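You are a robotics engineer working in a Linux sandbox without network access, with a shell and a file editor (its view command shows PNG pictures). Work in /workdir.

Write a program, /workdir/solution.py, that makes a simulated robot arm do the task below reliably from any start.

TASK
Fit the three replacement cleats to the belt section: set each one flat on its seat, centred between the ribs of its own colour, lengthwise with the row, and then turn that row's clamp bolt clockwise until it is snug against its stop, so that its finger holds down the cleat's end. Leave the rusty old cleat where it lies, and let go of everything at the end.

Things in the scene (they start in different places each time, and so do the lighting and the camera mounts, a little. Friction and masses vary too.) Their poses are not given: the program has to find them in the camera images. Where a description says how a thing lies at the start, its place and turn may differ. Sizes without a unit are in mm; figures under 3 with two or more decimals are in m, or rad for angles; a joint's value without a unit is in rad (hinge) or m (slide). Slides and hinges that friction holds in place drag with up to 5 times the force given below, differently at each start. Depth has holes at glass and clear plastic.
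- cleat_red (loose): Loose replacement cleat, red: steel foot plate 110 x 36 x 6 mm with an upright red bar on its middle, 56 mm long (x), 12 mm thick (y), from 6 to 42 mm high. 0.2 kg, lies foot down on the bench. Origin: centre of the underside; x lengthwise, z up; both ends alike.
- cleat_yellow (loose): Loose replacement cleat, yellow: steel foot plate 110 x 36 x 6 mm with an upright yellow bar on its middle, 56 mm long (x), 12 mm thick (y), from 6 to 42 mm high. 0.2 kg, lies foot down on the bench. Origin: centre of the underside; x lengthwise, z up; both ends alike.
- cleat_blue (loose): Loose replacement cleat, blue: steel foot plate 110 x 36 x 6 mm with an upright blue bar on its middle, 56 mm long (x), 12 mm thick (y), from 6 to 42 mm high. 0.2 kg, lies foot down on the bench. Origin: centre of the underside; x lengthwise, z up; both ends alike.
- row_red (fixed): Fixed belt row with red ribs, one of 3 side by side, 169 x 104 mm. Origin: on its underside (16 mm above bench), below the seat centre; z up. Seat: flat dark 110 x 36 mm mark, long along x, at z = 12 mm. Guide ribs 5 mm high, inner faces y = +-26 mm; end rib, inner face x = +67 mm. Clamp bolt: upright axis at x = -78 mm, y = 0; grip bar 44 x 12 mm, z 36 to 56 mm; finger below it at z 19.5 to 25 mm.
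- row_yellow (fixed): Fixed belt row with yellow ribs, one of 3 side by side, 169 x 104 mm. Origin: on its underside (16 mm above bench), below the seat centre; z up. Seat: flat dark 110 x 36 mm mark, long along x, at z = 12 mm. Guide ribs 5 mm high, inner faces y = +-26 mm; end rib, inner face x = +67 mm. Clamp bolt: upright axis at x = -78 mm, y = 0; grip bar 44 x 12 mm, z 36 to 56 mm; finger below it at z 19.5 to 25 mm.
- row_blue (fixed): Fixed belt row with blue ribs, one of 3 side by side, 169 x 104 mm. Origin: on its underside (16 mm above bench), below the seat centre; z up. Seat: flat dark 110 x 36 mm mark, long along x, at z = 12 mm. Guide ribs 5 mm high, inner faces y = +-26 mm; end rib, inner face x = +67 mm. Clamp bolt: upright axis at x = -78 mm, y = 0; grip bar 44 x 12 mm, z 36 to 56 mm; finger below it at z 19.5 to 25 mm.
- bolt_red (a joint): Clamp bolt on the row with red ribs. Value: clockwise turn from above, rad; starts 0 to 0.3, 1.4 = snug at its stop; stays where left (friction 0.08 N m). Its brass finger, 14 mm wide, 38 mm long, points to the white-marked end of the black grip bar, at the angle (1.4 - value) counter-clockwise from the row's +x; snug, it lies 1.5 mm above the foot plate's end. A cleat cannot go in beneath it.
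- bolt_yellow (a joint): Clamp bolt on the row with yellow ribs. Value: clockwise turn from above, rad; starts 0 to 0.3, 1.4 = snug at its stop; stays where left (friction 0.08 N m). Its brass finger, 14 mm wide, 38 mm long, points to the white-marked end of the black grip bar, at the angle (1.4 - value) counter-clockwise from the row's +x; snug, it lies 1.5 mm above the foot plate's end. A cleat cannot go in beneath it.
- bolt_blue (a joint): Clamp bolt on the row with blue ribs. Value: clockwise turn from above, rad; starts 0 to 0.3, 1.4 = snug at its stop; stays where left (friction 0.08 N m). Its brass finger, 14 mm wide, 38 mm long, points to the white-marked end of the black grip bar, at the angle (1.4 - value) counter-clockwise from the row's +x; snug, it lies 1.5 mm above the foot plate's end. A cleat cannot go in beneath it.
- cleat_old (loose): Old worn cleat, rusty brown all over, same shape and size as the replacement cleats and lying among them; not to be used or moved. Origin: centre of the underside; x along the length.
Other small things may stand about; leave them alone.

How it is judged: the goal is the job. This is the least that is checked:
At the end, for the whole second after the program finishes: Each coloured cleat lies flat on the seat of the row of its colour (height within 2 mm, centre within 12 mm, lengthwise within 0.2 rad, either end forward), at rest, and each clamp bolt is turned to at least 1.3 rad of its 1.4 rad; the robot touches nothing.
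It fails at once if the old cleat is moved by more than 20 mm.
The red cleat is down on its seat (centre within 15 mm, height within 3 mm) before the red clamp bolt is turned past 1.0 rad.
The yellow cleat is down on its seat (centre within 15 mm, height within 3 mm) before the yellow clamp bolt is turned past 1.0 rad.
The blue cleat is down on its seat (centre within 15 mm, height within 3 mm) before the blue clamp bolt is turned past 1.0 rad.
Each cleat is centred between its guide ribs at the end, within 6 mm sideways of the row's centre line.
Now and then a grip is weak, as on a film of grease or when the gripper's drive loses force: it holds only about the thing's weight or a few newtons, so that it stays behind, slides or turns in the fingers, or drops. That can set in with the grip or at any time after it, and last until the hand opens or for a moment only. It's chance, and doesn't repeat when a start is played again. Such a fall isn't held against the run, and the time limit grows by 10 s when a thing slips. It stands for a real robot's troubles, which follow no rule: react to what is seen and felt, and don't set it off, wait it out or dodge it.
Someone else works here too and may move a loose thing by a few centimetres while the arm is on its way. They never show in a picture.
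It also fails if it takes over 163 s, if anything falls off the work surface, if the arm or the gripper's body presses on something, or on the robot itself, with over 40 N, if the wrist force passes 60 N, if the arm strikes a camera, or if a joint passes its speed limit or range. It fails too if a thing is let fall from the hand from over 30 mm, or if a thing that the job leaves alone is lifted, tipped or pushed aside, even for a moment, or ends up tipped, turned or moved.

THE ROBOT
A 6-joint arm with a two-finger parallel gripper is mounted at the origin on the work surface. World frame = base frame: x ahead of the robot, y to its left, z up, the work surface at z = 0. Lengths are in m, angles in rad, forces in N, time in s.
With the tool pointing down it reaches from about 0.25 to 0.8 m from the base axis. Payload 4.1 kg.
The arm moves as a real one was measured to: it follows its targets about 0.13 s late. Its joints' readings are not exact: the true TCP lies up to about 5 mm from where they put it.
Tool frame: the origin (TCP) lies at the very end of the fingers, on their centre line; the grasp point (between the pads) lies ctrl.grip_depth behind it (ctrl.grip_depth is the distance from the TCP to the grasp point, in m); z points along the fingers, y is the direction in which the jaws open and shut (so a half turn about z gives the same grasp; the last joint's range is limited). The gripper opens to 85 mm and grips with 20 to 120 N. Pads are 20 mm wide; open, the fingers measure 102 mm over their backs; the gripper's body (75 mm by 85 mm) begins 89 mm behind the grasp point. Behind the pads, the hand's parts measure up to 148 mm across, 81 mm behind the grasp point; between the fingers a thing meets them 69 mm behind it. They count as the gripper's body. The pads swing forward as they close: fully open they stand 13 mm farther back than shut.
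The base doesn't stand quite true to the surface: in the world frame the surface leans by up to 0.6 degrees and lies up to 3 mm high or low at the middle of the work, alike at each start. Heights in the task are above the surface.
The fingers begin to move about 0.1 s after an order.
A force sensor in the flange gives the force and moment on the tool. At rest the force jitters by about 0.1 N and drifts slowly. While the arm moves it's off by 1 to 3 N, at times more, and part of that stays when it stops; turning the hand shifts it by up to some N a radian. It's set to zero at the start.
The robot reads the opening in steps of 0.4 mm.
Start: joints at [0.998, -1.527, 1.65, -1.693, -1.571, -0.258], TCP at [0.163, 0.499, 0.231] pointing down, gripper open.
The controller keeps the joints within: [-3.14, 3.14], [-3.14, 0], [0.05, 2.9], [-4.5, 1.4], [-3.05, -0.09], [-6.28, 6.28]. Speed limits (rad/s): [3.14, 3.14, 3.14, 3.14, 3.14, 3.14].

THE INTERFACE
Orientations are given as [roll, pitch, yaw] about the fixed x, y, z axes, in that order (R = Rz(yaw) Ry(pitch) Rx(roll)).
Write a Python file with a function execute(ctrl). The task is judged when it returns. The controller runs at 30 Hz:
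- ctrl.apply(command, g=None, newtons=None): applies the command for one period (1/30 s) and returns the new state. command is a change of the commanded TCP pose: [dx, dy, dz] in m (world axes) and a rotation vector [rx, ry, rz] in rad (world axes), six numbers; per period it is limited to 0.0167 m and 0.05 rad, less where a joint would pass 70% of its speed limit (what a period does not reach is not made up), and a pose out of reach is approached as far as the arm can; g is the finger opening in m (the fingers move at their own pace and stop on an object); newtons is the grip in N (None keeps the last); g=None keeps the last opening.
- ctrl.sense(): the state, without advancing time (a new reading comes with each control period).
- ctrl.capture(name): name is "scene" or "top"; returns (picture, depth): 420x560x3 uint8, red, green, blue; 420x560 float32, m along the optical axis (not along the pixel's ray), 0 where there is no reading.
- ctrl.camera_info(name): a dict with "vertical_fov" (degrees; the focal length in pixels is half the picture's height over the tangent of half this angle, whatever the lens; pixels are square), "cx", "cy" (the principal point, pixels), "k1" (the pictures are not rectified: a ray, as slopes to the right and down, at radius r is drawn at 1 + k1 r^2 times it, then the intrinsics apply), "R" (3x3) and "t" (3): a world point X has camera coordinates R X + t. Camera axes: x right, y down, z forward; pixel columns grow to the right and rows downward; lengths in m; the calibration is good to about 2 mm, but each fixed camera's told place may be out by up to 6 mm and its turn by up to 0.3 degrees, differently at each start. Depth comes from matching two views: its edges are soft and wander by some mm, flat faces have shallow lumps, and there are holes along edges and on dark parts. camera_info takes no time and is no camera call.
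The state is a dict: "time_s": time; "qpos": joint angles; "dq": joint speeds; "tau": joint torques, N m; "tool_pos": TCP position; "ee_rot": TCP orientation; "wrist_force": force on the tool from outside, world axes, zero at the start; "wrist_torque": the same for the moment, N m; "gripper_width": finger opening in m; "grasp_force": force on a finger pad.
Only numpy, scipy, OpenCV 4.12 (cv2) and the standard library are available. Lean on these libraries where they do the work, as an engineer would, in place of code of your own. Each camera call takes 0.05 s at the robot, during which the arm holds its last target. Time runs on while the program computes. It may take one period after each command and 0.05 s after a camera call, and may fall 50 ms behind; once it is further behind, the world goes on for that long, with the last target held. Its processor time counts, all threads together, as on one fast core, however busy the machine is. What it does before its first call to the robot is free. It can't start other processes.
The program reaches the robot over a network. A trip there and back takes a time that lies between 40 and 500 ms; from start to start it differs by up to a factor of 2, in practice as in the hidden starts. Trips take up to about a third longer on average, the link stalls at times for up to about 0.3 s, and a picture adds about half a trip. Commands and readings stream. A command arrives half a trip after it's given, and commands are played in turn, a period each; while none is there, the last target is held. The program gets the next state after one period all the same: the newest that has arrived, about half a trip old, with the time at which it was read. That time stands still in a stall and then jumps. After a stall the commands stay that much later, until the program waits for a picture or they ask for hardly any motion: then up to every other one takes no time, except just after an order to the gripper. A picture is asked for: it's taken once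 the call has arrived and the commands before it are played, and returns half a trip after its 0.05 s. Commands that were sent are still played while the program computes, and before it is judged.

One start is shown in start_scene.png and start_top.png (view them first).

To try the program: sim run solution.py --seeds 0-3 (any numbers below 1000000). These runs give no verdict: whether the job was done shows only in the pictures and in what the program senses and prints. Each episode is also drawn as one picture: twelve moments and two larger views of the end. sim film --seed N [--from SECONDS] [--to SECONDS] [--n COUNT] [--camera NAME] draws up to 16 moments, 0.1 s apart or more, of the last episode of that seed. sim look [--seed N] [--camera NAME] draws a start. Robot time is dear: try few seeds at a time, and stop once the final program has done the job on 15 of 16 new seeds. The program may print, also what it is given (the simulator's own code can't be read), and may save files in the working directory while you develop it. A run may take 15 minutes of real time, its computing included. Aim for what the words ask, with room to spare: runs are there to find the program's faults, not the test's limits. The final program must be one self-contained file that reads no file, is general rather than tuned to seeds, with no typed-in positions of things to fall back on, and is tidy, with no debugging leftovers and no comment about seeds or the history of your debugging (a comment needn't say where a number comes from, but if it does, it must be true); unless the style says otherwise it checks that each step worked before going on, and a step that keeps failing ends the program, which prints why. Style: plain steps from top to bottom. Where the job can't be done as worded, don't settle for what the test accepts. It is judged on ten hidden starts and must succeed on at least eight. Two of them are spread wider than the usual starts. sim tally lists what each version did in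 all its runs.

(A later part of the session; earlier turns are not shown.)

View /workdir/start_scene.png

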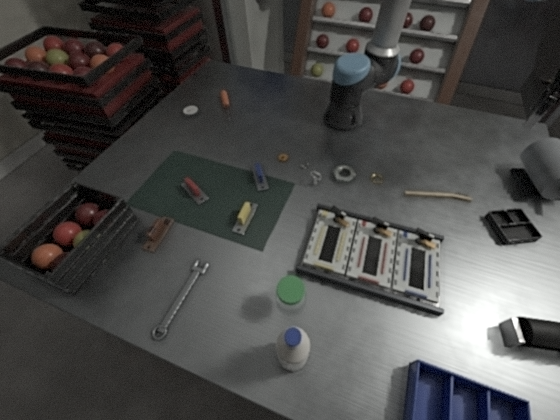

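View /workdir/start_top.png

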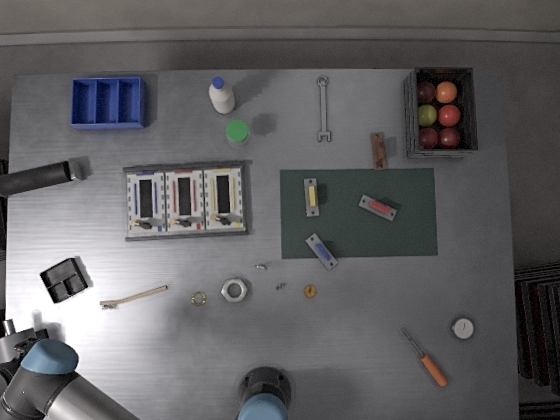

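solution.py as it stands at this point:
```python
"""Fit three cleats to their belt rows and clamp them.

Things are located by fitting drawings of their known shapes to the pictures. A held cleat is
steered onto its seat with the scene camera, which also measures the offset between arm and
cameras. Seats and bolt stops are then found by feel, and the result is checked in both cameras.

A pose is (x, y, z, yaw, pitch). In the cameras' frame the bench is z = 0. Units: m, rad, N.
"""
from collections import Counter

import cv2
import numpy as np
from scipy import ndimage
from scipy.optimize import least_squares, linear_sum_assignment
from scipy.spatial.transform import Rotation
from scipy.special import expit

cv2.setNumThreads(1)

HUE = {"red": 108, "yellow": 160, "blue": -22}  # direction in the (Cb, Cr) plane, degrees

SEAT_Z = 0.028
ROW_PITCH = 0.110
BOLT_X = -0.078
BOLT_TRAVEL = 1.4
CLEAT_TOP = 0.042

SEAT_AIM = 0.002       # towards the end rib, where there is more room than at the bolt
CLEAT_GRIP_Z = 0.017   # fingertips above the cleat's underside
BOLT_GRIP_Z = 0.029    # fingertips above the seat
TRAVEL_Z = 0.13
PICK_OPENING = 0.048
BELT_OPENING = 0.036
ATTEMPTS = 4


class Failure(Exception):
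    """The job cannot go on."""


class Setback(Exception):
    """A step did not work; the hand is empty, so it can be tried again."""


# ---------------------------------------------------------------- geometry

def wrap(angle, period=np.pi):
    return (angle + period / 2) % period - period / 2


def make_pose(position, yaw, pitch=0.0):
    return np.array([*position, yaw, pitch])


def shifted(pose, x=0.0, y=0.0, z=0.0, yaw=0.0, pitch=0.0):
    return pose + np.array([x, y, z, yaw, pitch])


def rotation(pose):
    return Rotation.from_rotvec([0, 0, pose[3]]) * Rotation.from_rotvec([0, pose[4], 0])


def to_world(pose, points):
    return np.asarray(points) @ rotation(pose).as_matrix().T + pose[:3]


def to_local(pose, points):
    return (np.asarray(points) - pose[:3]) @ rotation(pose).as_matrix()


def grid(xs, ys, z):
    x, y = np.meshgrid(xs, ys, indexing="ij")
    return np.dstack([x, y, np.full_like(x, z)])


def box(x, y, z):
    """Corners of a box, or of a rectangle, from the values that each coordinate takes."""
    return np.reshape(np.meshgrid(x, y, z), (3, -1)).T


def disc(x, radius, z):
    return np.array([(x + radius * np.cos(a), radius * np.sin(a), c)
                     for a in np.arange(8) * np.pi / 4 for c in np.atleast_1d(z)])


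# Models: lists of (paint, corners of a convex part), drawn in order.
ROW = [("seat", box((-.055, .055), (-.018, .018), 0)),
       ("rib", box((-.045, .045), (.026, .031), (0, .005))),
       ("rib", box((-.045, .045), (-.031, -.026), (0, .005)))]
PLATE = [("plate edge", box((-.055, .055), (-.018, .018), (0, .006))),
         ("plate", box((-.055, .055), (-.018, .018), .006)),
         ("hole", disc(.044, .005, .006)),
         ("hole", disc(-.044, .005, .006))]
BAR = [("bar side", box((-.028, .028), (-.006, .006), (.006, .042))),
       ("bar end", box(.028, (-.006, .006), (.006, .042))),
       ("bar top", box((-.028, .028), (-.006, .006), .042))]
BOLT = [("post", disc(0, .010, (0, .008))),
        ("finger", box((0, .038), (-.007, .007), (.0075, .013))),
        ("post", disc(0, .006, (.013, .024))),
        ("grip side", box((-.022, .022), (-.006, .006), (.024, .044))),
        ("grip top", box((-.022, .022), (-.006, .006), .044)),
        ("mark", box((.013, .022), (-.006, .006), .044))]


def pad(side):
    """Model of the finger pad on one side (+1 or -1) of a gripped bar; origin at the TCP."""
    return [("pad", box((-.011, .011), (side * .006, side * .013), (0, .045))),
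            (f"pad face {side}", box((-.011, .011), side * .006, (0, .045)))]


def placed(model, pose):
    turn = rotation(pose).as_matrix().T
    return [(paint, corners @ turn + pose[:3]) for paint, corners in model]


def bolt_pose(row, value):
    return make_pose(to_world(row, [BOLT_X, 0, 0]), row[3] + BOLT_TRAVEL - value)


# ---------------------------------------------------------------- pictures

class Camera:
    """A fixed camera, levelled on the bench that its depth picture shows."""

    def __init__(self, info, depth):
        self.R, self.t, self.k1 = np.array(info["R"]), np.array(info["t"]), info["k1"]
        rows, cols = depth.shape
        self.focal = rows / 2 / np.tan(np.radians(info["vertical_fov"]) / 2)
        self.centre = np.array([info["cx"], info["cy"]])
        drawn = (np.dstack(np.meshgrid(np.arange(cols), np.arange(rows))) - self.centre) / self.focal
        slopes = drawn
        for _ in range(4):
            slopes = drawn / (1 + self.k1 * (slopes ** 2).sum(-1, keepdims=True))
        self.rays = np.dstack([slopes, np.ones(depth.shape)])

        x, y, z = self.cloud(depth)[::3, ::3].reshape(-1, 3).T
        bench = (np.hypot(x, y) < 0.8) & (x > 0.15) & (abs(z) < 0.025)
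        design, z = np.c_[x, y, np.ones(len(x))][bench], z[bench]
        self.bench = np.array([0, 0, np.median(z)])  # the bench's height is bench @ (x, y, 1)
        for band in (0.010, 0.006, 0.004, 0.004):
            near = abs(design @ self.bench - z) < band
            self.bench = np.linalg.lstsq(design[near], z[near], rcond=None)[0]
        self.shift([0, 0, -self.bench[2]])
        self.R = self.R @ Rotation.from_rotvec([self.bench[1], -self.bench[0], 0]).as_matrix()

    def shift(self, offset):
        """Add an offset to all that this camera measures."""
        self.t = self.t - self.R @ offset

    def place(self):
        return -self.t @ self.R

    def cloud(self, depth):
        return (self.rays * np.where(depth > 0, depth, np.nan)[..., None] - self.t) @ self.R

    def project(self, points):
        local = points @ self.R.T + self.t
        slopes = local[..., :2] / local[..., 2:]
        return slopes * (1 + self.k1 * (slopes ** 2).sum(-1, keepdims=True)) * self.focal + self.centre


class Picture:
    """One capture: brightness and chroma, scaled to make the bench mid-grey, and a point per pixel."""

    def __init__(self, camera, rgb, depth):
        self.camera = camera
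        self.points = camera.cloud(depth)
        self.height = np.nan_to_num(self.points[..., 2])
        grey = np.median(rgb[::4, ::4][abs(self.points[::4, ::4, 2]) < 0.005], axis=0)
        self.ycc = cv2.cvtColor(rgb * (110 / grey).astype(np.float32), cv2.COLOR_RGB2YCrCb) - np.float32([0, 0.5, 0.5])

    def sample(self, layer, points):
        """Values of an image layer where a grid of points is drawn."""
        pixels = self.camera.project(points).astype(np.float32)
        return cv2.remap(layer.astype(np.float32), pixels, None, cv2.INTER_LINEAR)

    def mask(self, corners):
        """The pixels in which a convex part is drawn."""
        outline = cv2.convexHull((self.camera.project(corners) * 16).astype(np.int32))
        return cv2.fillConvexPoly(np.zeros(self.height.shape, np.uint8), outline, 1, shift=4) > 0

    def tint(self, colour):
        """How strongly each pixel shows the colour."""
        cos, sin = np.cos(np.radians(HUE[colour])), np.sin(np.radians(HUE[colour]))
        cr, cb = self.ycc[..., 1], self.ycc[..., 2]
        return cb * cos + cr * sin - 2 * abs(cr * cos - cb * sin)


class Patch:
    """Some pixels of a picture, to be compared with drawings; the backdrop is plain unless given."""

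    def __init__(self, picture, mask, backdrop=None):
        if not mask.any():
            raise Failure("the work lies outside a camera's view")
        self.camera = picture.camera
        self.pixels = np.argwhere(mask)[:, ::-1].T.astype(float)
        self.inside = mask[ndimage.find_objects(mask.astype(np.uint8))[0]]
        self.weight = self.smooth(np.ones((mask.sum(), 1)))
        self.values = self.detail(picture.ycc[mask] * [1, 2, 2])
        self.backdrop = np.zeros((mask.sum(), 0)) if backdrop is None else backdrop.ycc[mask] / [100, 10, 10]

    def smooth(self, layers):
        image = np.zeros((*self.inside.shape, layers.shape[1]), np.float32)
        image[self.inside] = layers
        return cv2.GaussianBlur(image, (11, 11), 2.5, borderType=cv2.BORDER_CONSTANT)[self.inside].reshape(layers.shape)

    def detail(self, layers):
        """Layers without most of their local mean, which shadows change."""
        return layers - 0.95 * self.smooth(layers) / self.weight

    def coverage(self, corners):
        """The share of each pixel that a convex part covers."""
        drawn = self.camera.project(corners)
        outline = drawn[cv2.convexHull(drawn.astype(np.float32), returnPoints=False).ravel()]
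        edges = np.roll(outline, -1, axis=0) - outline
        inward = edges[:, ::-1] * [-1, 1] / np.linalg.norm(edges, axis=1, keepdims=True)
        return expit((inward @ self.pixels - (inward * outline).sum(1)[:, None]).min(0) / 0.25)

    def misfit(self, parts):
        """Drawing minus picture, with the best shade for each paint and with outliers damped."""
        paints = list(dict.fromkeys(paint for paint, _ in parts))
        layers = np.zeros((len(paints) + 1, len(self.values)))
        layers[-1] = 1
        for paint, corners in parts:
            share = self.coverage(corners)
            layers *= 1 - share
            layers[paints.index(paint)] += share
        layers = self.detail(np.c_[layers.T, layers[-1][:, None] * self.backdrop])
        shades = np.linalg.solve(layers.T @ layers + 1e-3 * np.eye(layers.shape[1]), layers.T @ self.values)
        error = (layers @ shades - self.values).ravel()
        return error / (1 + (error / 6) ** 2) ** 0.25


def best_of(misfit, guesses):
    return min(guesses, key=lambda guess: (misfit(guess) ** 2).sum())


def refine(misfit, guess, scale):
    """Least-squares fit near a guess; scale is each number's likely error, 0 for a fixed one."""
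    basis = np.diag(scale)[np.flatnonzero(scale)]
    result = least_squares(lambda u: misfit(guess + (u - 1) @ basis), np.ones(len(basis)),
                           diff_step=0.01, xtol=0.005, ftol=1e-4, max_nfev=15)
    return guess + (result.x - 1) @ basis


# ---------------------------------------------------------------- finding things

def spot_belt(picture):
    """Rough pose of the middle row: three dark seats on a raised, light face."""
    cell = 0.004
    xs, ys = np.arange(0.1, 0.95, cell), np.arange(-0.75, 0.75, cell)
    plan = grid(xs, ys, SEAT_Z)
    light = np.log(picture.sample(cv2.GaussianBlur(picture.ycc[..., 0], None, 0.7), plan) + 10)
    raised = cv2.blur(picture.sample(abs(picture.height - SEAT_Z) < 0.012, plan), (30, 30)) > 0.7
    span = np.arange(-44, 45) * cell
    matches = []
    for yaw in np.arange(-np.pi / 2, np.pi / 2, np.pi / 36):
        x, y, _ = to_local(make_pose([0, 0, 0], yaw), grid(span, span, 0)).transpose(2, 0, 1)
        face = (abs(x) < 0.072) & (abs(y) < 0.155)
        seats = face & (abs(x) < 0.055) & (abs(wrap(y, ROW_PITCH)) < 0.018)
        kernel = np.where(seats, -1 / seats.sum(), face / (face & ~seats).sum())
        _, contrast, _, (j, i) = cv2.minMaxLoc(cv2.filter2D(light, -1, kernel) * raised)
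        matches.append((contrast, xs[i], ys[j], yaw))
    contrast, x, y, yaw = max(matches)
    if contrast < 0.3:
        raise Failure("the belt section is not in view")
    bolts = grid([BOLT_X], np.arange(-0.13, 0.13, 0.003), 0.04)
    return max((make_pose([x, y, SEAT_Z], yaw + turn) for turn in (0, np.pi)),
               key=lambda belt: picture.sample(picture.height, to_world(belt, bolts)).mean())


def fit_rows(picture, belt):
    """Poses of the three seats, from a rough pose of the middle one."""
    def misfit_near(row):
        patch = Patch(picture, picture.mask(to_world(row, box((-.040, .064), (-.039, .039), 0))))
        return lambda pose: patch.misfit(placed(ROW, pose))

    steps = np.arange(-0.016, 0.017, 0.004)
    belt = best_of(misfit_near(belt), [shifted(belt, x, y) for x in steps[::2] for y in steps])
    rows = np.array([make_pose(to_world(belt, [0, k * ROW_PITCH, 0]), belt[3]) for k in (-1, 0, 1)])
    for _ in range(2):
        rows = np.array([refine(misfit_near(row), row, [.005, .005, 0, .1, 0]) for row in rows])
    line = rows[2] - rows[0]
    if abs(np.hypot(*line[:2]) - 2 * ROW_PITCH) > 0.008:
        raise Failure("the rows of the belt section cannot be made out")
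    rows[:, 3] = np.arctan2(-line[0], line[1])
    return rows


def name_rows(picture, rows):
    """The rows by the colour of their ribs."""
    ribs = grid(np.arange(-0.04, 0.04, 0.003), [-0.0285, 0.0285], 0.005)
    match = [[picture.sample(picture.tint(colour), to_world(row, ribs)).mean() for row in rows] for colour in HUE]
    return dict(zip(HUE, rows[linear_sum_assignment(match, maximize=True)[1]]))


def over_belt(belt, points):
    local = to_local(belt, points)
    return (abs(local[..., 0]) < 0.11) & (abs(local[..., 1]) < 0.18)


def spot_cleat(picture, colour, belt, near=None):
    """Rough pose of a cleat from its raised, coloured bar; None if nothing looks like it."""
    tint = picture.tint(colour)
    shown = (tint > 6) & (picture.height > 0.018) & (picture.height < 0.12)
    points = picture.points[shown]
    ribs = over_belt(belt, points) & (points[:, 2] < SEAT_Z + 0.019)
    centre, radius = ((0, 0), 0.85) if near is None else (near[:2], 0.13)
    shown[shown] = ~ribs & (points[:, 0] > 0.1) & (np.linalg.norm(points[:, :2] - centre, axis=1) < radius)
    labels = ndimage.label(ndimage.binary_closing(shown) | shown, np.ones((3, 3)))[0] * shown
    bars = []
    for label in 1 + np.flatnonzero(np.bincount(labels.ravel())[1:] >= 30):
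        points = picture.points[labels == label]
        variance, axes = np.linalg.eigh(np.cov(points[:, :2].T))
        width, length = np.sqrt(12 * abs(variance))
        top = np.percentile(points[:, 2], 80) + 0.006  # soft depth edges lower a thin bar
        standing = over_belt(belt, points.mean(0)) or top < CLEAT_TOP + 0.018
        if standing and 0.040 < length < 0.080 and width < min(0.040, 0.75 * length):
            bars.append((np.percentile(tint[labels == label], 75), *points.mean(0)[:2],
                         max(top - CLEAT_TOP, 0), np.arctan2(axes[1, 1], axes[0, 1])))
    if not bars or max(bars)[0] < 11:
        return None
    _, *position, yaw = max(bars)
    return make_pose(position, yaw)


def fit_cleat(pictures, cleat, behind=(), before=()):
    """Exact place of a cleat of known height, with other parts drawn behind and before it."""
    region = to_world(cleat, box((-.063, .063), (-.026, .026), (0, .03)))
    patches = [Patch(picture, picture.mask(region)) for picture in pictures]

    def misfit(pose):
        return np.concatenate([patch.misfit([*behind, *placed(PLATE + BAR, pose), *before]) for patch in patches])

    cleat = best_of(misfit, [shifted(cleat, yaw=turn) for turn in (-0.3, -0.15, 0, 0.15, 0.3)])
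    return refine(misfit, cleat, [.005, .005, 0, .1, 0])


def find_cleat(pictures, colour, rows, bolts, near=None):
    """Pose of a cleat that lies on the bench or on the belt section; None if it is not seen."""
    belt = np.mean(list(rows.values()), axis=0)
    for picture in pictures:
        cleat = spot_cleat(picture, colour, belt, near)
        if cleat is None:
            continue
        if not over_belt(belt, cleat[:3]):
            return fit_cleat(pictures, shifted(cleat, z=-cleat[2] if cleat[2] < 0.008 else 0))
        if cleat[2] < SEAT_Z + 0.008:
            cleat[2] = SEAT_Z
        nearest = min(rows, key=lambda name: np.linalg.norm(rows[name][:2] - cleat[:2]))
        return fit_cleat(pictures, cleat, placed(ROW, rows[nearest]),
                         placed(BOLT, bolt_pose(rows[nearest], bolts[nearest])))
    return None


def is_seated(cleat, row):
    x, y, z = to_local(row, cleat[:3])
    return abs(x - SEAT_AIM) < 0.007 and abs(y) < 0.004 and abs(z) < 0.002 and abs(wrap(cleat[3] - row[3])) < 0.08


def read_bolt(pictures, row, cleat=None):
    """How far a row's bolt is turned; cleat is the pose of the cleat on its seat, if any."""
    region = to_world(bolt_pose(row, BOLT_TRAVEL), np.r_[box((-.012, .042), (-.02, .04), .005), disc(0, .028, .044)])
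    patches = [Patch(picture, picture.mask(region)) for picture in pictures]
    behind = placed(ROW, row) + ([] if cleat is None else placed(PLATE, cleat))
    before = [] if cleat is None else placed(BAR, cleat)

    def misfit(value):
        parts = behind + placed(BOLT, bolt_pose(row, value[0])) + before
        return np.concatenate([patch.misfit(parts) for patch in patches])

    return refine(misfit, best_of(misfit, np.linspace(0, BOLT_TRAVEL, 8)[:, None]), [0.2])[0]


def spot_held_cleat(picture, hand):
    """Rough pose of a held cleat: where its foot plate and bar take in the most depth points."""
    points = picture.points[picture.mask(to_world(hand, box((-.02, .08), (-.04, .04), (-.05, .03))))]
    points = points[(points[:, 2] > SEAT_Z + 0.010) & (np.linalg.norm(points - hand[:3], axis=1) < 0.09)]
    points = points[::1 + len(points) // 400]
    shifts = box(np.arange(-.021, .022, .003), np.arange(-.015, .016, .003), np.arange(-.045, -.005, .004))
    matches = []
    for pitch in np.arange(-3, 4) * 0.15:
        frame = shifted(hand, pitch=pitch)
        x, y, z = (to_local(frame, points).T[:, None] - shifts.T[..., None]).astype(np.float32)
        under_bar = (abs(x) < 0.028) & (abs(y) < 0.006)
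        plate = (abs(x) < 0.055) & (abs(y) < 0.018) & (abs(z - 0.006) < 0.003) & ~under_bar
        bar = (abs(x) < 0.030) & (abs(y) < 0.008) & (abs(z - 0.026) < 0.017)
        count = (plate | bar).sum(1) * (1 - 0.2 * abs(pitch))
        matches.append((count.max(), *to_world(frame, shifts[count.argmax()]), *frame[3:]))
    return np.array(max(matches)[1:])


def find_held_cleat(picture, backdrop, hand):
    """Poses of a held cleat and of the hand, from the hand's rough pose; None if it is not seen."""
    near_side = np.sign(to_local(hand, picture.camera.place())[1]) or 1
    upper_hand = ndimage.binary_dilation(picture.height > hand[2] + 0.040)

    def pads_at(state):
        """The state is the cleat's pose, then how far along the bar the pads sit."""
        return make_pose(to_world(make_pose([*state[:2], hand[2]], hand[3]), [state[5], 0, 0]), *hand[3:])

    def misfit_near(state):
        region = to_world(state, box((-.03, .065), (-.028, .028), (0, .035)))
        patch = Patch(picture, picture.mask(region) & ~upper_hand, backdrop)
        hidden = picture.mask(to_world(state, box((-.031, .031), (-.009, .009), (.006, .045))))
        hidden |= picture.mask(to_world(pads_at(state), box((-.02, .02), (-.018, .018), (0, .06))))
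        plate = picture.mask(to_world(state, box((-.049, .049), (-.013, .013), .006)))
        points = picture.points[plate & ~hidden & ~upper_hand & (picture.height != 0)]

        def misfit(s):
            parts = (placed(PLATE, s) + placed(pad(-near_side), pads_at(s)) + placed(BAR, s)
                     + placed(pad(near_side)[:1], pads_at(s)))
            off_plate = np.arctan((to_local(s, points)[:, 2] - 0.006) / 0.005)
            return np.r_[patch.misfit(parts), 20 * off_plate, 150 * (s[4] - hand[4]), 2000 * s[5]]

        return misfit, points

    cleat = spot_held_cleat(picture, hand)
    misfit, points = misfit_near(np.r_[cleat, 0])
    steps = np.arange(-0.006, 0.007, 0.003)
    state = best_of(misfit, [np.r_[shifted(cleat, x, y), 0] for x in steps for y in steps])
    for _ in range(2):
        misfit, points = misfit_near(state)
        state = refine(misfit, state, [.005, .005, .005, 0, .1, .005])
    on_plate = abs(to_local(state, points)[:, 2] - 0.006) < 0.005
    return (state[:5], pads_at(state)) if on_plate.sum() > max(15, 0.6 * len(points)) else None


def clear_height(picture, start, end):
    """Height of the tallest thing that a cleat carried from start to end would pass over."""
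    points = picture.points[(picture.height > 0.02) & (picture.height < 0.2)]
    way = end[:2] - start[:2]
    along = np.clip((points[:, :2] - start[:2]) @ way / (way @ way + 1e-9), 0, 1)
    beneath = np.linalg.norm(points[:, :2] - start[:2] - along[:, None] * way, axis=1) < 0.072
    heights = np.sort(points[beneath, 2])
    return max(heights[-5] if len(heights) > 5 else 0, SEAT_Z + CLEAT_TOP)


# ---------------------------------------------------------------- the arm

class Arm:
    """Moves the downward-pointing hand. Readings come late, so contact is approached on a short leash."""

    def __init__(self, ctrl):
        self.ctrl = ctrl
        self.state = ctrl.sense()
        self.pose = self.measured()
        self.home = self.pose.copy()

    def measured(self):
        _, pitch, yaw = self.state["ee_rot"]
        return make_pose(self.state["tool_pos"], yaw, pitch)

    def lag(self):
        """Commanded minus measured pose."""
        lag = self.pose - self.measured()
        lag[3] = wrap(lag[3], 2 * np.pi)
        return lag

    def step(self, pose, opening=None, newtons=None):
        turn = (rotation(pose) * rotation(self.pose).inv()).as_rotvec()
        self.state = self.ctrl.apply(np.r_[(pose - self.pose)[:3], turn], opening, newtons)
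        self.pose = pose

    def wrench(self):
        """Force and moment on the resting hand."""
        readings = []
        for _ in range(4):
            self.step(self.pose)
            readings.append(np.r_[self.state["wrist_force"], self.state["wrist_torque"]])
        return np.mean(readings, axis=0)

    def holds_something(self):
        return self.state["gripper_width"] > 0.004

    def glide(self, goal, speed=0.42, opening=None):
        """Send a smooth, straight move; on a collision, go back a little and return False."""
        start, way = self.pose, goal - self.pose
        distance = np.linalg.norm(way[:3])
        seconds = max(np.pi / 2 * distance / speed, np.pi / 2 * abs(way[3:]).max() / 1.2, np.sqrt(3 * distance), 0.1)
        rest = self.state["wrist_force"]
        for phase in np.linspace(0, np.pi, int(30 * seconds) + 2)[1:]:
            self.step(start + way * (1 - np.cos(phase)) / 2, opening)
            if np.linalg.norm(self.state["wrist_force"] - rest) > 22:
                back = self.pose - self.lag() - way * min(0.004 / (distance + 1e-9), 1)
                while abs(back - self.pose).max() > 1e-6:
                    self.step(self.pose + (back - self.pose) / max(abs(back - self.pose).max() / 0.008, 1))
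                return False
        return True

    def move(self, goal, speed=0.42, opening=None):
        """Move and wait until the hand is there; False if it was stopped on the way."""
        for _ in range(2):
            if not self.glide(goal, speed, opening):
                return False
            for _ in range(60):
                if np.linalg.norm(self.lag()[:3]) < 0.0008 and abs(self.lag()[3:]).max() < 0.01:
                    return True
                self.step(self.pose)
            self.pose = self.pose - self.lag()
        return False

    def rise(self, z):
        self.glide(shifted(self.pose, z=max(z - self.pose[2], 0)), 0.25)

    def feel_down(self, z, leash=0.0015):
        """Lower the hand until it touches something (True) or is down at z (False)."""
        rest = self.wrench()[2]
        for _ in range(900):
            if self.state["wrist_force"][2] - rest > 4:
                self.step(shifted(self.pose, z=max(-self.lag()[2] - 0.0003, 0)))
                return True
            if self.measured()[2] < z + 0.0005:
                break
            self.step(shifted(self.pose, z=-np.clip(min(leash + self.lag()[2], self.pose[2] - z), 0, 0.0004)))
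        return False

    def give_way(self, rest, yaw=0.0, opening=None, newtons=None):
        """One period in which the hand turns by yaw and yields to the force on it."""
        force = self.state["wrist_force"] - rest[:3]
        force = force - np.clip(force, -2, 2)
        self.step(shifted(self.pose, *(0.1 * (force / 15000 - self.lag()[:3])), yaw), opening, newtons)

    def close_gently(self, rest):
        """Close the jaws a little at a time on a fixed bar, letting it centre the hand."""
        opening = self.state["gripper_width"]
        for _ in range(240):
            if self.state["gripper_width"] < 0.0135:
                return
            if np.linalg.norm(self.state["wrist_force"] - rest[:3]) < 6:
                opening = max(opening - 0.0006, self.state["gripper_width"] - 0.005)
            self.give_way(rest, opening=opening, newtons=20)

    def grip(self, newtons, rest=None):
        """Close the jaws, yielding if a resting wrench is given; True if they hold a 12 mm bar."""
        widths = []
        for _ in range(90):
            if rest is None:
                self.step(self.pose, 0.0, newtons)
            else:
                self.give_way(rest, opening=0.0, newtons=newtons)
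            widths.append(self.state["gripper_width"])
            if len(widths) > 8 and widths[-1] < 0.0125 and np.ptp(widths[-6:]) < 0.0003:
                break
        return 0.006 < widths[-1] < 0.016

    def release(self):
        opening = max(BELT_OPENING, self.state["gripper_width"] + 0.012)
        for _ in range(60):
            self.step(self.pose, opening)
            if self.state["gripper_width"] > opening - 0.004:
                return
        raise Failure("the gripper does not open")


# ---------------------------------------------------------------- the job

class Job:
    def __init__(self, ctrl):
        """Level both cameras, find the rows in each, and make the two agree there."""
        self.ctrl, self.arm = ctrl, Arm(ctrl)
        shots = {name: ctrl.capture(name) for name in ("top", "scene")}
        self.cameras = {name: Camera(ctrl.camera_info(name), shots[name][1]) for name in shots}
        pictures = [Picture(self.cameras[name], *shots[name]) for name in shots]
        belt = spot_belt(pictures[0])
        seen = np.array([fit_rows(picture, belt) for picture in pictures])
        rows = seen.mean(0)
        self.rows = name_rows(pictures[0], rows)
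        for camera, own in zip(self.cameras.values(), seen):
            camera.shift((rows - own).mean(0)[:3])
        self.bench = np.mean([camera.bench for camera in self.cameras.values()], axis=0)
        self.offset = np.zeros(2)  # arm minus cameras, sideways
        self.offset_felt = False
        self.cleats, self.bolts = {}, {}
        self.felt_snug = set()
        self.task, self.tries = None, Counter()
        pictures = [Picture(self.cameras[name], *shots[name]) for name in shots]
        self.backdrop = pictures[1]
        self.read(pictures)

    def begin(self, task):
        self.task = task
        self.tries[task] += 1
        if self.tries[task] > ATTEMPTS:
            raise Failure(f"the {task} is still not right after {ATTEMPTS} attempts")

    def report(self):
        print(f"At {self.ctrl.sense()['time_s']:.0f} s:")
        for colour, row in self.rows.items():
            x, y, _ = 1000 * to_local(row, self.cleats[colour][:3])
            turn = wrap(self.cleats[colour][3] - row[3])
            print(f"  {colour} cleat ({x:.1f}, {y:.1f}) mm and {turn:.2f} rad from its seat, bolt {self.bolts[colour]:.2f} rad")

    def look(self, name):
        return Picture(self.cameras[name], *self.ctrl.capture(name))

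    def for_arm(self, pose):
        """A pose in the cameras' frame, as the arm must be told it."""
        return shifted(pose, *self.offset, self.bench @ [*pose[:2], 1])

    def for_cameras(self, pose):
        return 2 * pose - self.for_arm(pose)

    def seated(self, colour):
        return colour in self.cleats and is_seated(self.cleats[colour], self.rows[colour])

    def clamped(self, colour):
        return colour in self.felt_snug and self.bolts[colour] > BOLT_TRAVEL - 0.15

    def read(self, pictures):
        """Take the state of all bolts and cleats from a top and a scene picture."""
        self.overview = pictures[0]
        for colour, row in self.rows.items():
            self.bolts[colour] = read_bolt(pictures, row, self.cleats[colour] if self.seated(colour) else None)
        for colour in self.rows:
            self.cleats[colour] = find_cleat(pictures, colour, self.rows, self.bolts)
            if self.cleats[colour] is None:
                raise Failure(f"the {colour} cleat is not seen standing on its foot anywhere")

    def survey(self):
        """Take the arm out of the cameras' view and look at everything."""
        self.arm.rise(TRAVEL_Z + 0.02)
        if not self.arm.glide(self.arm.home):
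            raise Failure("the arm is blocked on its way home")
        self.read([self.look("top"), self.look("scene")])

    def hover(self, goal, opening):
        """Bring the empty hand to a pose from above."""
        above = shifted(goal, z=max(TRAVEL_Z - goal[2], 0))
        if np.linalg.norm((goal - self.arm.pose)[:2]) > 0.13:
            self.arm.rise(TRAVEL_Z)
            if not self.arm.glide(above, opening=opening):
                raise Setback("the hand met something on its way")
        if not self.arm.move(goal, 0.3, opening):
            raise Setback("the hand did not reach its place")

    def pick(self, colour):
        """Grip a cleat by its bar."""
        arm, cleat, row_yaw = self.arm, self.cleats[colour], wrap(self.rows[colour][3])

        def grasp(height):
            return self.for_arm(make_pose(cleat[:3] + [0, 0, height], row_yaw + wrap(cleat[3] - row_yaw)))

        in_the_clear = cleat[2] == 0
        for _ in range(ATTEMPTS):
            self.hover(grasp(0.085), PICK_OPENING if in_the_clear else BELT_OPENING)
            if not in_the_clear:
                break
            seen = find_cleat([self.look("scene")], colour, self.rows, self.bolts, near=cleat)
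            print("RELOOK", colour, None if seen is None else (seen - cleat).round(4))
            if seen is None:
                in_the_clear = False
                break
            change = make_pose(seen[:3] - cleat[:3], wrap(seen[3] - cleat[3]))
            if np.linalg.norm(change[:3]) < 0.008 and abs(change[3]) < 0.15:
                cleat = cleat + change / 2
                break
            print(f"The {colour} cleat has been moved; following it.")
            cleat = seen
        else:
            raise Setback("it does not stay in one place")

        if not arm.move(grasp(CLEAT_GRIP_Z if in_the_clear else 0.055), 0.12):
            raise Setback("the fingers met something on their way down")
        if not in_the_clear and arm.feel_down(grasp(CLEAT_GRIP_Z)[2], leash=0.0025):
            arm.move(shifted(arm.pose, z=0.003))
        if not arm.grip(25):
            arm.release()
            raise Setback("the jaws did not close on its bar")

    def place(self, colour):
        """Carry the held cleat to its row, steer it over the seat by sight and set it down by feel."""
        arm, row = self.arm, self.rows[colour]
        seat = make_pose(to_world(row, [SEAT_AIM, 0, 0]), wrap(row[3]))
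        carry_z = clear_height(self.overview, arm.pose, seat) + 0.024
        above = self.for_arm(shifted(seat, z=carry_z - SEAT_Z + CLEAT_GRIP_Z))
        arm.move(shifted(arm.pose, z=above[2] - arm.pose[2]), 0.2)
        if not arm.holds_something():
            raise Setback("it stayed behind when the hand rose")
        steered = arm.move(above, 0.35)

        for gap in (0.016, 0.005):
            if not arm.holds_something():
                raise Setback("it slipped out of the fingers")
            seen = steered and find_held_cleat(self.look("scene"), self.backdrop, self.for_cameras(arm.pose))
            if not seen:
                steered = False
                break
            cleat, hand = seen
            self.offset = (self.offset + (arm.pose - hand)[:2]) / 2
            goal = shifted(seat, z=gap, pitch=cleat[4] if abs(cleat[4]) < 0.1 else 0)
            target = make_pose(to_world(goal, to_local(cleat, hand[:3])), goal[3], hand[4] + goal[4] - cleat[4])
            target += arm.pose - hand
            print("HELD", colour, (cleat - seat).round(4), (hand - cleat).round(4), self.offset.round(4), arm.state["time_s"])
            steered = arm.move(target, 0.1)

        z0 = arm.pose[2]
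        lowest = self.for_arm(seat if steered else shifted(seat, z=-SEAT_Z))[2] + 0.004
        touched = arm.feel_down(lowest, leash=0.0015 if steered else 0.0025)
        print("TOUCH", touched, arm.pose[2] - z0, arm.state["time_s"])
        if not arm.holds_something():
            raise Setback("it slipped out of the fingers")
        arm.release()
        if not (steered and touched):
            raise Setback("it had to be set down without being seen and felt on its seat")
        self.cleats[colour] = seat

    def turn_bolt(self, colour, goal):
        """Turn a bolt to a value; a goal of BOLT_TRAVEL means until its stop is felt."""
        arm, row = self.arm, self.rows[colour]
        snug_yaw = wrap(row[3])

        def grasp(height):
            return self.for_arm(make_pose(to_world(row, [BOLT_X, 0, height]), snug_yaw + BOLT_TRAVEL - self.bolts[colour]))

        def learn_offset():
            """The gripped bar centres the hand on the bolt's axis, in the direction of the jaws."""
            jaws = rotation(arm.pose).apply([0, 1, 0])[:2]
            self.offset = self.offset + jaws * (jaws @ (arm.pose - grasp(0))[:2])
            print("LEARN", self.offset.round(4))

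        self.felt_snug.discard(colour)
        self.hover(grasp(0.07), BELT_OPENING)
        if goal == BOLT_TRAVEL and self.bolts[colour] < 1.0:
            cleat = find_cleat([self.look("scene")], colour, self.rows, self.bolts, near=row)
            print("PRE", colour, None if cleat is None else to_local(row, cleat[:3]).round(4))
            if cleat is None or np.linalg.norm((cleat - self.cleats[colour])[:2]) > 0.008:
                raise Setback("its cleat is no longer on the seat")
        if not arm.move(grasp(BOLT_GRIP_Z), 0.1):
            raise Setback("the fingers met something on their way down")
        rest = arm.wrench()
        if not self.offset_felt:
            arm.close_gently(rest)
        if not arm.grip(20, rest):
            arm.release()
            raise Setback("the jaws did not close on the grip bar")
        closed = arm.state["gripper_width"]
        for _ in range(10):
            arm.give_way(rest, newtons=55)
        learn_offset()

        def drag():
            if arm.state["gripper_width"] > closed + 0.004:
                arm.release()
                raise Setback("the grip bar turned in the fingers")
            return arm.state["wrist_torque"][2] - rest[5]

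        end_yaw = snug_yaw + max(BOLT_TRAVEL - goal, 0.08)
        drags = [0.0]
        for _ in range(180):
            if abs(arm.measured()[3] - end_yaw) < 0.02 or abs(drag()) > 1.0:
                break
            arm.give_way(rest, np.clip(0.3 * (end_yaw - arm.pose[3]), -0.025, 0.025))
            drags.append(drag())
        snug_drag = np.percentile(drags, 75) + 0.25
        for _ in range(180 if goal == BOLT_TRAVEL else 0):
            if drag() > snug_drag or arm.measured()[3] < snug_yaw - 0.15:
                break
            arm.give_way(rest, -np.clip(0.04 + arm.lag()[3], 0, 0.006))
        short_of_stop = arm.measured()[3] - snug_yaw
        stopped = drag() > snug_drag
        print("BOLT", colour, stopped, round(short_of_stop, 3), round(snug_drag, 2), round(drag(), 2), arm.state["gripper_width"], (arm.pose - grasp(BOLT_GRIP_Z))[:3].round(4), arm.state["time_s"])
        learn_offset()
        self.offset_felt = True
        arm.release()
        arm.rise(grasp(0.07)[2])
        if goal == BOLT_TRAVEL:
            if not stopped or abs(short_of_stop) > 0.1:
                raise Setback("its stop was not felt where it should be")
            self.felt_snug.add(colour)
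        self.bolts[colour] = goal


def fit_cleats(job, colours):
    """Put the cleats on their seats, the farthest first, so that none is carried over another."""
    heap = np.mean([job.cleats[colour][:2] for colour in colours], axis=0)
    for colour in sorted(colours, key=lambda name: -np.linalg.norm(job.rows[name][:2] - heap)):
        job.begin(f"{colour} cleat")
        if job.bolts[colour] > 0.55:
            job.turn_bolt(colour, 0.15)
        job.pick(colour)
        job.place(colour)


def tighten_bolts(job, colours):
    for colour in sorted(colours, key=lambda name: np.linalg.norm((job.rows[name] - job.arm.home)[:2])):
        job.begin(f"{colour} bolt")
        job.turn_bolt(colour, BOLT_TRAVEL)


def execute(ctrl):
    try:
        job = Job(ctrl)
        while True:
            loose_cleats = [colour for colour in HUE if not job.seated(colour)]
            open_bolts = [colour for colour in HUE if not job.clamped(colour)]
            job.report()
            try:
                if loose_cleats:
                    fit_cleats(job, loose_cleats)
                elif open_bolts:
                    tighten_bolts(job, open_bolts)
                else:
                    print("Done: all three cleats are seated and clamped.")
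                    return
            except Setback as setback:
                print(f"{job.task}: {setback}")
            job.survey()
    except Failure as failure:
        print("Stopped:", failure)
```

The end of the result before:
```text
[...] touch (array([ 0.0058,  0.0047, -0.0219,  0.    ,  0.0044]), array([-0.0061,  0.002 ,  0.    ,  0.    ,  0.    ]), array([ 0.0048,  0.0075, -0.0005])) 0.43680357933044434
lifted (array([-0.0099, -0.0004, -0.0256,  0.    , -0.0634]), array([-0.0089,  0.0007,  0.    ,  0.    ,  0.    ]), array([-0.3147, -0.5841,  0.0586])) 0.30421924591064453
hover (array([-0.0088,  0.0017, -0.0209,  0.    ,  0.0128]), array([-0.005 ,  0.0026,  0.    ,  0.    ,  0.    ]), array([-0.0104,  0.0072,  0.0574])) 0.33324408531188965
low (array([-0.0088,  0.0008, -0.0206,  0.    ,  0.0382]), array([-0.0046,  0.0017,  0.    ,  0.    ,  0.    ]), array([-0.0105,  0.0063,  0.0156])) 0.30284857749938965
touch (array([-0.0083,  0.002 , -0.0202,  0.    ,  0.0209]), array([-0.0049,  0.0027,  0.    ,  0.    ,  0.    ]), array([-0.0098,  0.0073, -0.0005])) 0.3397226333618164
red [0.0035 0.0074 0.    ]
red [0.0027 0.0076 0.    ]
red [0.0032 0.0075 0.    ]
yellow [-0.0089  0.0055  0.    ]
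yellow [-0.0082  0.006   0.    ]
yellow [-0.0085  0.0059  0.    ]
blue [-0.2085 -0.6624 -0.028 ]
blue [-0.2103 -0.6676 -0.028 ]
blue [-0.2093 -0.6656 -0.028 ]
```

```bash
cd /workdir; sed -i 's/shifts\[count.argmax()\])/shifts[count >= 0.93 * count.max()].mean(0))/' solution.py; OMP_NUM_THREADS=1 python3 ds.py | tail -2; cat solution.py rec_tail.py > rec.py; sim run rec.py --seeds 2-5
```

```text
mean [-0.77  0.1  -0.66  0.02] rms [1.14 0.65 1.11 0.05] max [1.83 1.51 2.24 0.17] 0.33
[ 2.7 -3.  -1.5] 0.0 | [ 1.9 -2.8 -1.4] 0.0 | [ 1.9 -1.5  1.3] 0.0 | [ 1.  -5.9 -1. ] 0.0 | [ 1.7 -0.8 -1.9] 0.0 | [ 1.2 -1.3 -2.2] 0.0 | [ 0.1 -0.8  4.8] 0.15 | [ 1.5 -0.   4.6] 0.15 | [ 1.6  1.6 -1.8] 0.0 | [ 1.7  2.  -1.8] 0.0 | seed 2: ran (90.52 s, 3.96 s of it while the program computed)
  peaks (forces smoothed over 0.04 s; joint_speed as a share of its limit): {'wrist_N': 23.79, 'joint_speed': 0.53}; upsets: ['cleat_red was moved 19 mm at 5.3 s']
  printed:
    At 1 s:
      red cleat (137.7, -491.0) mm and 1.34 rad from its seat, bolt 0.13 rad
      yellow cleat (-10.0, -601.4) mm and -1.51 rad from its seat, bolt 0.15 rad
      blue cleat (61.8, -152.0) mm and 0.68 rad from its seat, bolt 0.20 rad
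    RELOOK yellow [ 0.0002 -0.0003  0.      0.0031  0.    ]
    HELD yellow [0.0025 0.0003 0.0669 0.     0.0063] [-0.0074  0.0015  0.0161  0.     -0.0063] [ 0.0025 -0.0009] 12.1417
    HELD yellow [ 0.0014 -0.0006  0.0168  0.     -0.0102] [-0.0073  0.0015  0.0153  0.      0.0102] [ 0.003  -0.0011] 13.6333
    TOUCH True -0.004866442565353853 15.6083
    RELOOK red [ 0.0175 -0.0082  0.     -0.0037  0.    ]
    The red cleat has been moved; following it.
    RELOOK red [-0.0002 -0.0001  0.     -0.0027  0.    ]
    HELD red [ 0.004   0.0008  0.0672  0.     -0.0283] [-0.0034  0.0007  0.0158  0.      0.0283] [ 0.0027 -0.0018] 26.3333
    HELD red [-0.0003 -0.0003  0.0162  0.     -0.0033] [-0.0038  0.0008  0.0156  0.      0.0033] [ 0.0028 -0.0021] 27.9333
    TOUCH True -0.005803541575340895 30.0583
    RELOOK blue [ 0.0005  0.0002  0.     -0.0017  0.    ]
    HELD blue [0.0005 0.0007 0.065  0.     0.0087] [ 0.0003 -0.0001  0.018   0.     -0.0087] [ 0.0024 -0.0024] 37.3667
    HELD blue [0.0014 0.     0.0176 0.     0.0201] [ 0.0009 -0.0002  0.0165  0.     -0.0201] [ 0.0012 -0.0026] 38.85
    TOUCH True -0.005140974953928262 40.8333
    At 46 s:
      red cleat (2.1, -1.7) mm and 0.01 rad from its seat, bolt 0.15 rad
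      yellow cleat (0.7, 0.7) mm and -0.01 rad from its seat, bolt 0.17 rad
      blue cleat (3.5, -1.6) mm and 0.00 rad from its seat, bolt 0.21 rad
    PRE yellow [0.0012 0.0008 0.    ]
    LEARN [-0.0004 -0.0016]
    BOLT yellow True -0.04 0.65 0.67 0.007964 [-0.0001  0.0008  0.0013] 63.8
    LEARN [-0.0002 -0.0009]
    PRE red [ 0.0038 -0.0005  0.    ]
    LEARN [ 0.0005 -0.0013]
    BOLT red True -0.034 0.37 0.46 0.007964 [0.     0.0002 0.0014] 74.2083
    LEARN [ 0.0006 -0.0011]
    PRE blue [ 0.0041 -0.0018  0.    ]
    LEARN [ 0.0011 -0.0014]
    BOLT blue True -0.042 0.48 0.53 0.007964 [ 0.0002 -0.0001  0.0015] 84.5833
    LEARN [ 0.0011 -0.0014]
    At 89 s:
      red cleat (-0.7, -0.5) mm and -0.00 rad from its seat, bolt 1.35 rad
      yellow cleat (1.2, 0.6) mm and -0.01 rad from its seat, bolt 1.34 rad
      blue cleat (3.7, -0.9) mm and -0.02 rad from its seat, bolt 1.38 rad
    Done: all three cleats are seated and clamped.
    data/r204420.pkl
seed 3: ran (81.47 s, 4.07 s of it while the program computed)
  peaks (forces smoothed over 0.04 s; joint_speed as a share of its limit): {'wrist_N': 20.46, 'joint_speed': 0.5}; upsets: ['cleat_red was moved 25 mm at 3.8 s']
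  printed:
    At 1 s:
      red cleat (-143.0, -701.7) mm and 0.94 rad from its seat, bolt 0.22 rad
      yellow cleat (28.9, -510.0) mm and -1.36 rad from its seat, bolt 0.13 rad
      blue cleat (-18.4, -299.2) mm and 0.86 rad from its seat, bolt 0.26 rad
    RELOOK red [-0.0093  0.0253  0.      0.008   0.    ]
    The red cleat has been moved; following it.
    RELOOK red [ 0.0001  0.0001  0.     -0.0027  0.    ]
    HELD red [-0.0034 -0.0046  0.0635  0.      0.0257] [ 0.0036  0.0001  0.0195  0.     -0.0257] [-0.0001  0.0022] 12.7583
    HELD red [ 0.0011 -0.0011  0.0175  0.      0.0244] [ 0.0026  0.0001  0.0179  0.     -0.0244] [-0.0002  0.0039] 14.125
    TOUCH True -0.004181982487322412 15.9833
    RELOOK yellow [ 0.0064  0.0076  0.0086 -0.0004  0.    ]
    The yellow cleat has been moved; following it.
    RELOOK yellow [ 0.0045  0.0041 -0.0086 -0.0379  0.    ]
    The yellow cleat has been moved; following it.
    RELOOK yellow None
    HELD yellow [0.0109 0.001  0.0636 0.     0.0183] [-0.0134 -0.0005  0.0194  0.     -0.0183] [0.0011 0.0037] 30.5833
    HELD yellow [ 0.0011 -0.0002  0.0167  0.     -0.0019] [-0.0134 -0.0005  0.0186  0.      0.0019] [0.0012 0.0037] 32.05
    TOUCH True -0.005957121298016808 34.15
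    RELOOK blue [0.0025 0.003  0.     0.0014 0.    ]
    HELD blue [-0.0018  0.0035  0.0606  0.     -0.0404] [-0.0048 -0.0002  0.0224  0.      0.0404] [0.0044 0.002 ] 41.975
    HELD blue [-0.0001 -0.0018  0.0173  0.     -0.0116] [-0.0073 -0.0003  0.0211  0.      0.0116] [0.0074 0.0022] 43.2917
    TOUCH True -0.008626140889826037 45.775
    At 50 s:
      red cleat (2.3, 2.8) mm and -0.00 rad from its seat, bolt 0.23 rad
      yellow cleat (3.8, 0.6) mm and -0.01 rad from its seat, bolt 0.13 rad
      blue cleat (3.3, -1.7) mm and 0.01 rad from its seat, bolt 0.25 rad
    PRE red [0.0025 0.0025 0.    ]
    LEARN [0.0013 0.0044]
    BOLT red True -0.016 0.39 0.4 0.007602 [ 0.0004 -0.0006  0.0009] 59.875
    LEARN [0.0013 0.0039]
    PRE yellow [0.0038 0.0003 0.    ]
    LEARN [0.0013 0.0038]
    BOLT yellow True -0.029 0.42 0.5 0.007964 [-0.0002  0.0002  0.0004] 68.0417
    LEARN [0.0014 0.0041]
    PRE blue [ 0.0034 -0.0006  0.    ]
    LEARN [0.0019 0.0039]
    BOLT blue True -0.032 0.48 0.57 0.007602 [ 0.0009 -0.0008  0.0005] 75.7
    LEARN [0.0019 0.0031]
    At 80 s:
      red cleat (2.2, 2.9) mm and 0.00 rad from its seat, bolt 1.31 rad
      yellow cleat (3.1, 0.7) mm and -0.02 rad from its seat, bolt 1.35 rad
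      blue cleat (3.3, -1.4) mm and 0.00 rad from its seat, bolt 1.40 rad
    Done: all three cleats are seated and clamped.
    data/r204193.pkl
seed 4: ran (75.69 s, 4.45 s of it while the program computed)
  peaks (forces smoothed over 0.04 s; joint_speed as a share of its limit): {'wrist_N': 17.23, 'joint_speed': 0.43}
  printed:
    At 1 s:
      red cleat (117.5, -479.4) mm and -0.42 rad from its seat, bolt 0.32 rad
      yellow cleat (-23.8, -360.3) mm and -0.04 rad from its seat, bolt 0.16 rad
      blue cleat (94.9, -465.8) mm and 0.06 rad from its seat, bolt 0.22 rad
    RELOOK yellow [ 0.0015 -0.0004  0.      0.0082  0.    ]
    HELD yellow [-0.0003 -0.0038  0.0644  0.      0.0149] [-0.0078  0.0017  0.0186  0.     -0.0149] [0.004  0.0011] 9.325
    HELD yellow [ 0.0006 -0.0006  0.0156  0.     -0.0038] [-0.0122  0.0026  0.0189  0.      0.0038] [0.008  0.0014] 10.75
    TOUCH True -0.006103394222585851 12.9667
    RELOOK blue [ 0.0028  0.0018  0.     -0.0056  0.    ]
    HELD blue [ 0.0027  0.0021  0.063   0.     -0.0241] [-0.0132  0.0028  0.0201  0.      0.0241] [ 0.0132 -0.001 ] 22.3167
    HELD blue [ 0.0004 -0.0025  0.019   0.      0.013 ] [-0.0049  0.0011  0.0171  0.     -0.013 ] [ 0.0116 -0.0001] 23.7917
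    TOUCH True -0.0052265168362335135 25.8083
    RELOOK red [ 0.0052 -0.0003  0.     -0.0024  0.    ]
    HELD red [0.0041 0.0006 0.0657 0.     0.0012] [-0.0068  0.0015  0.0174  0.     -0.0012] [ 0.0129 -0.0011] 35.6333
    HELD red [-0.0004 -0.0007  0.0152  0.      0.0025] [-0.0031  0.0007  0.0181  0.     -0.0025] [ 0.0119 -0.0009] 37.0583
    TOUCH True -0.006888840445575674 39.3083
    At 44 s:
      red cleat (2.1, -0.9) mm and -0.00 rad from its seat, bolt 0.31 rad
      yellow cleat (2.1, 0.2) mm and -0.01 rad from its seat, bolt 0.16 rad
      blue cleat (2.0, -1.0) mm and -0.00 rad from its seat, bolt 0.21 rad
    PRE yellow [0.002  0.0005 0.    ]
    LEARN [0.0052 0.0032]
    BOLT yellow True -0.03 0.58 0.65 0.007602 [-0.0001 -0.0002  0.0011] 54.2833
    LEARN [0.0052 0.003 ]
    PRE blue [ 0.0027 -0.0008  0.    ]
    LEARN [0.0054 0.0028]
    BOLT blue True -0.029 0.63 0.63 0.007602 [ 0.0003 -0.0003  0.0004] 62.1167
    LEARN [0.0054 0.0026]
    PRE red [ 0.0026 -0.0007  0.    ]
    LEARN [0.006  0.0021]
    BOLT red True -0.041 0.65 0.73 0.007602 [ 0.0005 -0.0006  0.0005] 69.625
    LEARN [0.0059 0.0017]
    At 74 s:
      red cleat (3.1, -0.7) mm and -0.01 rad from its seat, bolt 1.36 rad
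      yellow cleat (2.9, 0.2) mm and -0.00 rad from its seat, bolt 1.31 rad
      blue cleat (2.4, -1.4) mm and 0.01 rad from its seat, bolt 1.32 rad
    Done: all three cleats are seated and clamped.
    data/r204127.pkl
seed 5: ran (77.01 s, 4.09 s of it while the program computed)
  peaks (forces smoothed over 0.04 s; joint_speed as a share of its limit): {'wrist_N': 18.61, 'joint_speed': 0.59}
  printed:
    At 1 s:
      red cleat (-160.1, -370.1) mm and 1.30 rad from its seat, bolt 0.12 rad
      yellow cleat (21.9, -503.3) mm and 1.37 rad from its seat, bolt 0.26 rad
      blue cleat (-44.1, -459.7) mm and -0.90 rad from its seat, bolt 0.08 rad
    RELOOK blue [0.0026 0.0005 0.     0.0196 0.    ]
    HELD blue [-0.0015 -0.0032  0.0653  0.      0.0221] [-0.      0.      0.0177  0.     -0.0221] [0.0008 0.0016] 10.65
    HELD blue [ 0.0006 -0.0002  0.014   0.     -0.0474] [-0.0007  0.0001  0.0197  0.      0.0474] [0.0012 0.0025] 12.0583
    TOUCH True -0.006686871070246014 14.1833
    RELOOK red [ 0.0026 -0.0015  0.      0.0133  0.    ]
    HELD red [-0.0012  0.0007  0.0654  0.      0.0228] [ 0.0001 -0.      0.0176  0.     -0.0228] [0.0018 0.0021] 23.0917
    HELD red [-0.0002 -0.0008  0.0163  0.      0.0143] [-0.0002  0.      0.0173  0.     -0.0143] [0.0023 0.0023] 24.5417
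    TOUCH True -0.004296883626596561 26.4083
    RELOOK yellow [ 0.0048 -0.0034  0.     -0.0005  0.    ]
    HELD yellow [-0.0006  0.0007  0.0643  0.     -0.0104] [-0.0114  0.0013  0.0187  0.      0.0104] [0.0083 0.0013] 35.9917
    HELD yellow [ 0.0007 -0.0005  0.0179  0.      0.0035] [-0.007   0.0008  0.0168  0.     -0.0035] [0.0088 0.0013] 37.625
    TOUCH True -0.005154936843358202 39.6667
    At 44 s:
      red cleat (2.5, -0.6) mm and 0.01 rad from its seat, bolt 0.10 rad
      yellow cleat (1.2, 0.1) mm and -0.00 rad from its seat, bolt 0.25 rad
      blue cleat (2.9, -0.2) mm and 0.01 rad from its seat, bolt 0.09 rad
    PRE blue [ 0.0032 -0.0004  0.    ]
    LEARN [0.0025 0.0037]
    BOLT blue True -0.027 0.5 0.71 0.007964 [ 0.0005 -0.0012  0.0009] 55.0
    LEARN [0.0023 0.0026]
    PRE red [ 0.0038 -0.0004  0.    ]
    LEARN [0.0025 0.0025]
    BOLT red True -0.03 0.64 0.7 0.007964 [ 0.0002 -0.0001  0.0004] 63.2083
    LEARN [0.0025 0.0025]
    PRE yellow [ 0.0012 -0.0001  0.    ]
    LEARN [0.003  0.0022]
    BOLT yellow True -0.024 0.47 0.53 0.007964 [ 0.0005 -0.0003  0.0004] 71.0417
    LEARN [0.0029 0.002 ]
    At 76 s:
      red cleat (2.6, -0.6) mm and 0.02 rad from its seat, bolt 1.39 rad
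      yellow cleat (1.6, 0.1) mm and -0.00 rad from its seat, bolt 1.40 rad
      blue cleat (2.7, -0.3) mm and 0.01 rad from its seat, bolt 1.39 rad
    Done: all three cleats are seated and clamped.
    data/r204108.pkl
seed 2 drawn, picture: /workdir/pics/film_13_2.png
seed 3 drawn, picture: /workdir/pics/film_13_3.png
seed 4 drawn, picture: /workdir/pics/film_13_4.png
seed 5 drawn, picture: /workdir/pics/film_13_5.png
4 run
```

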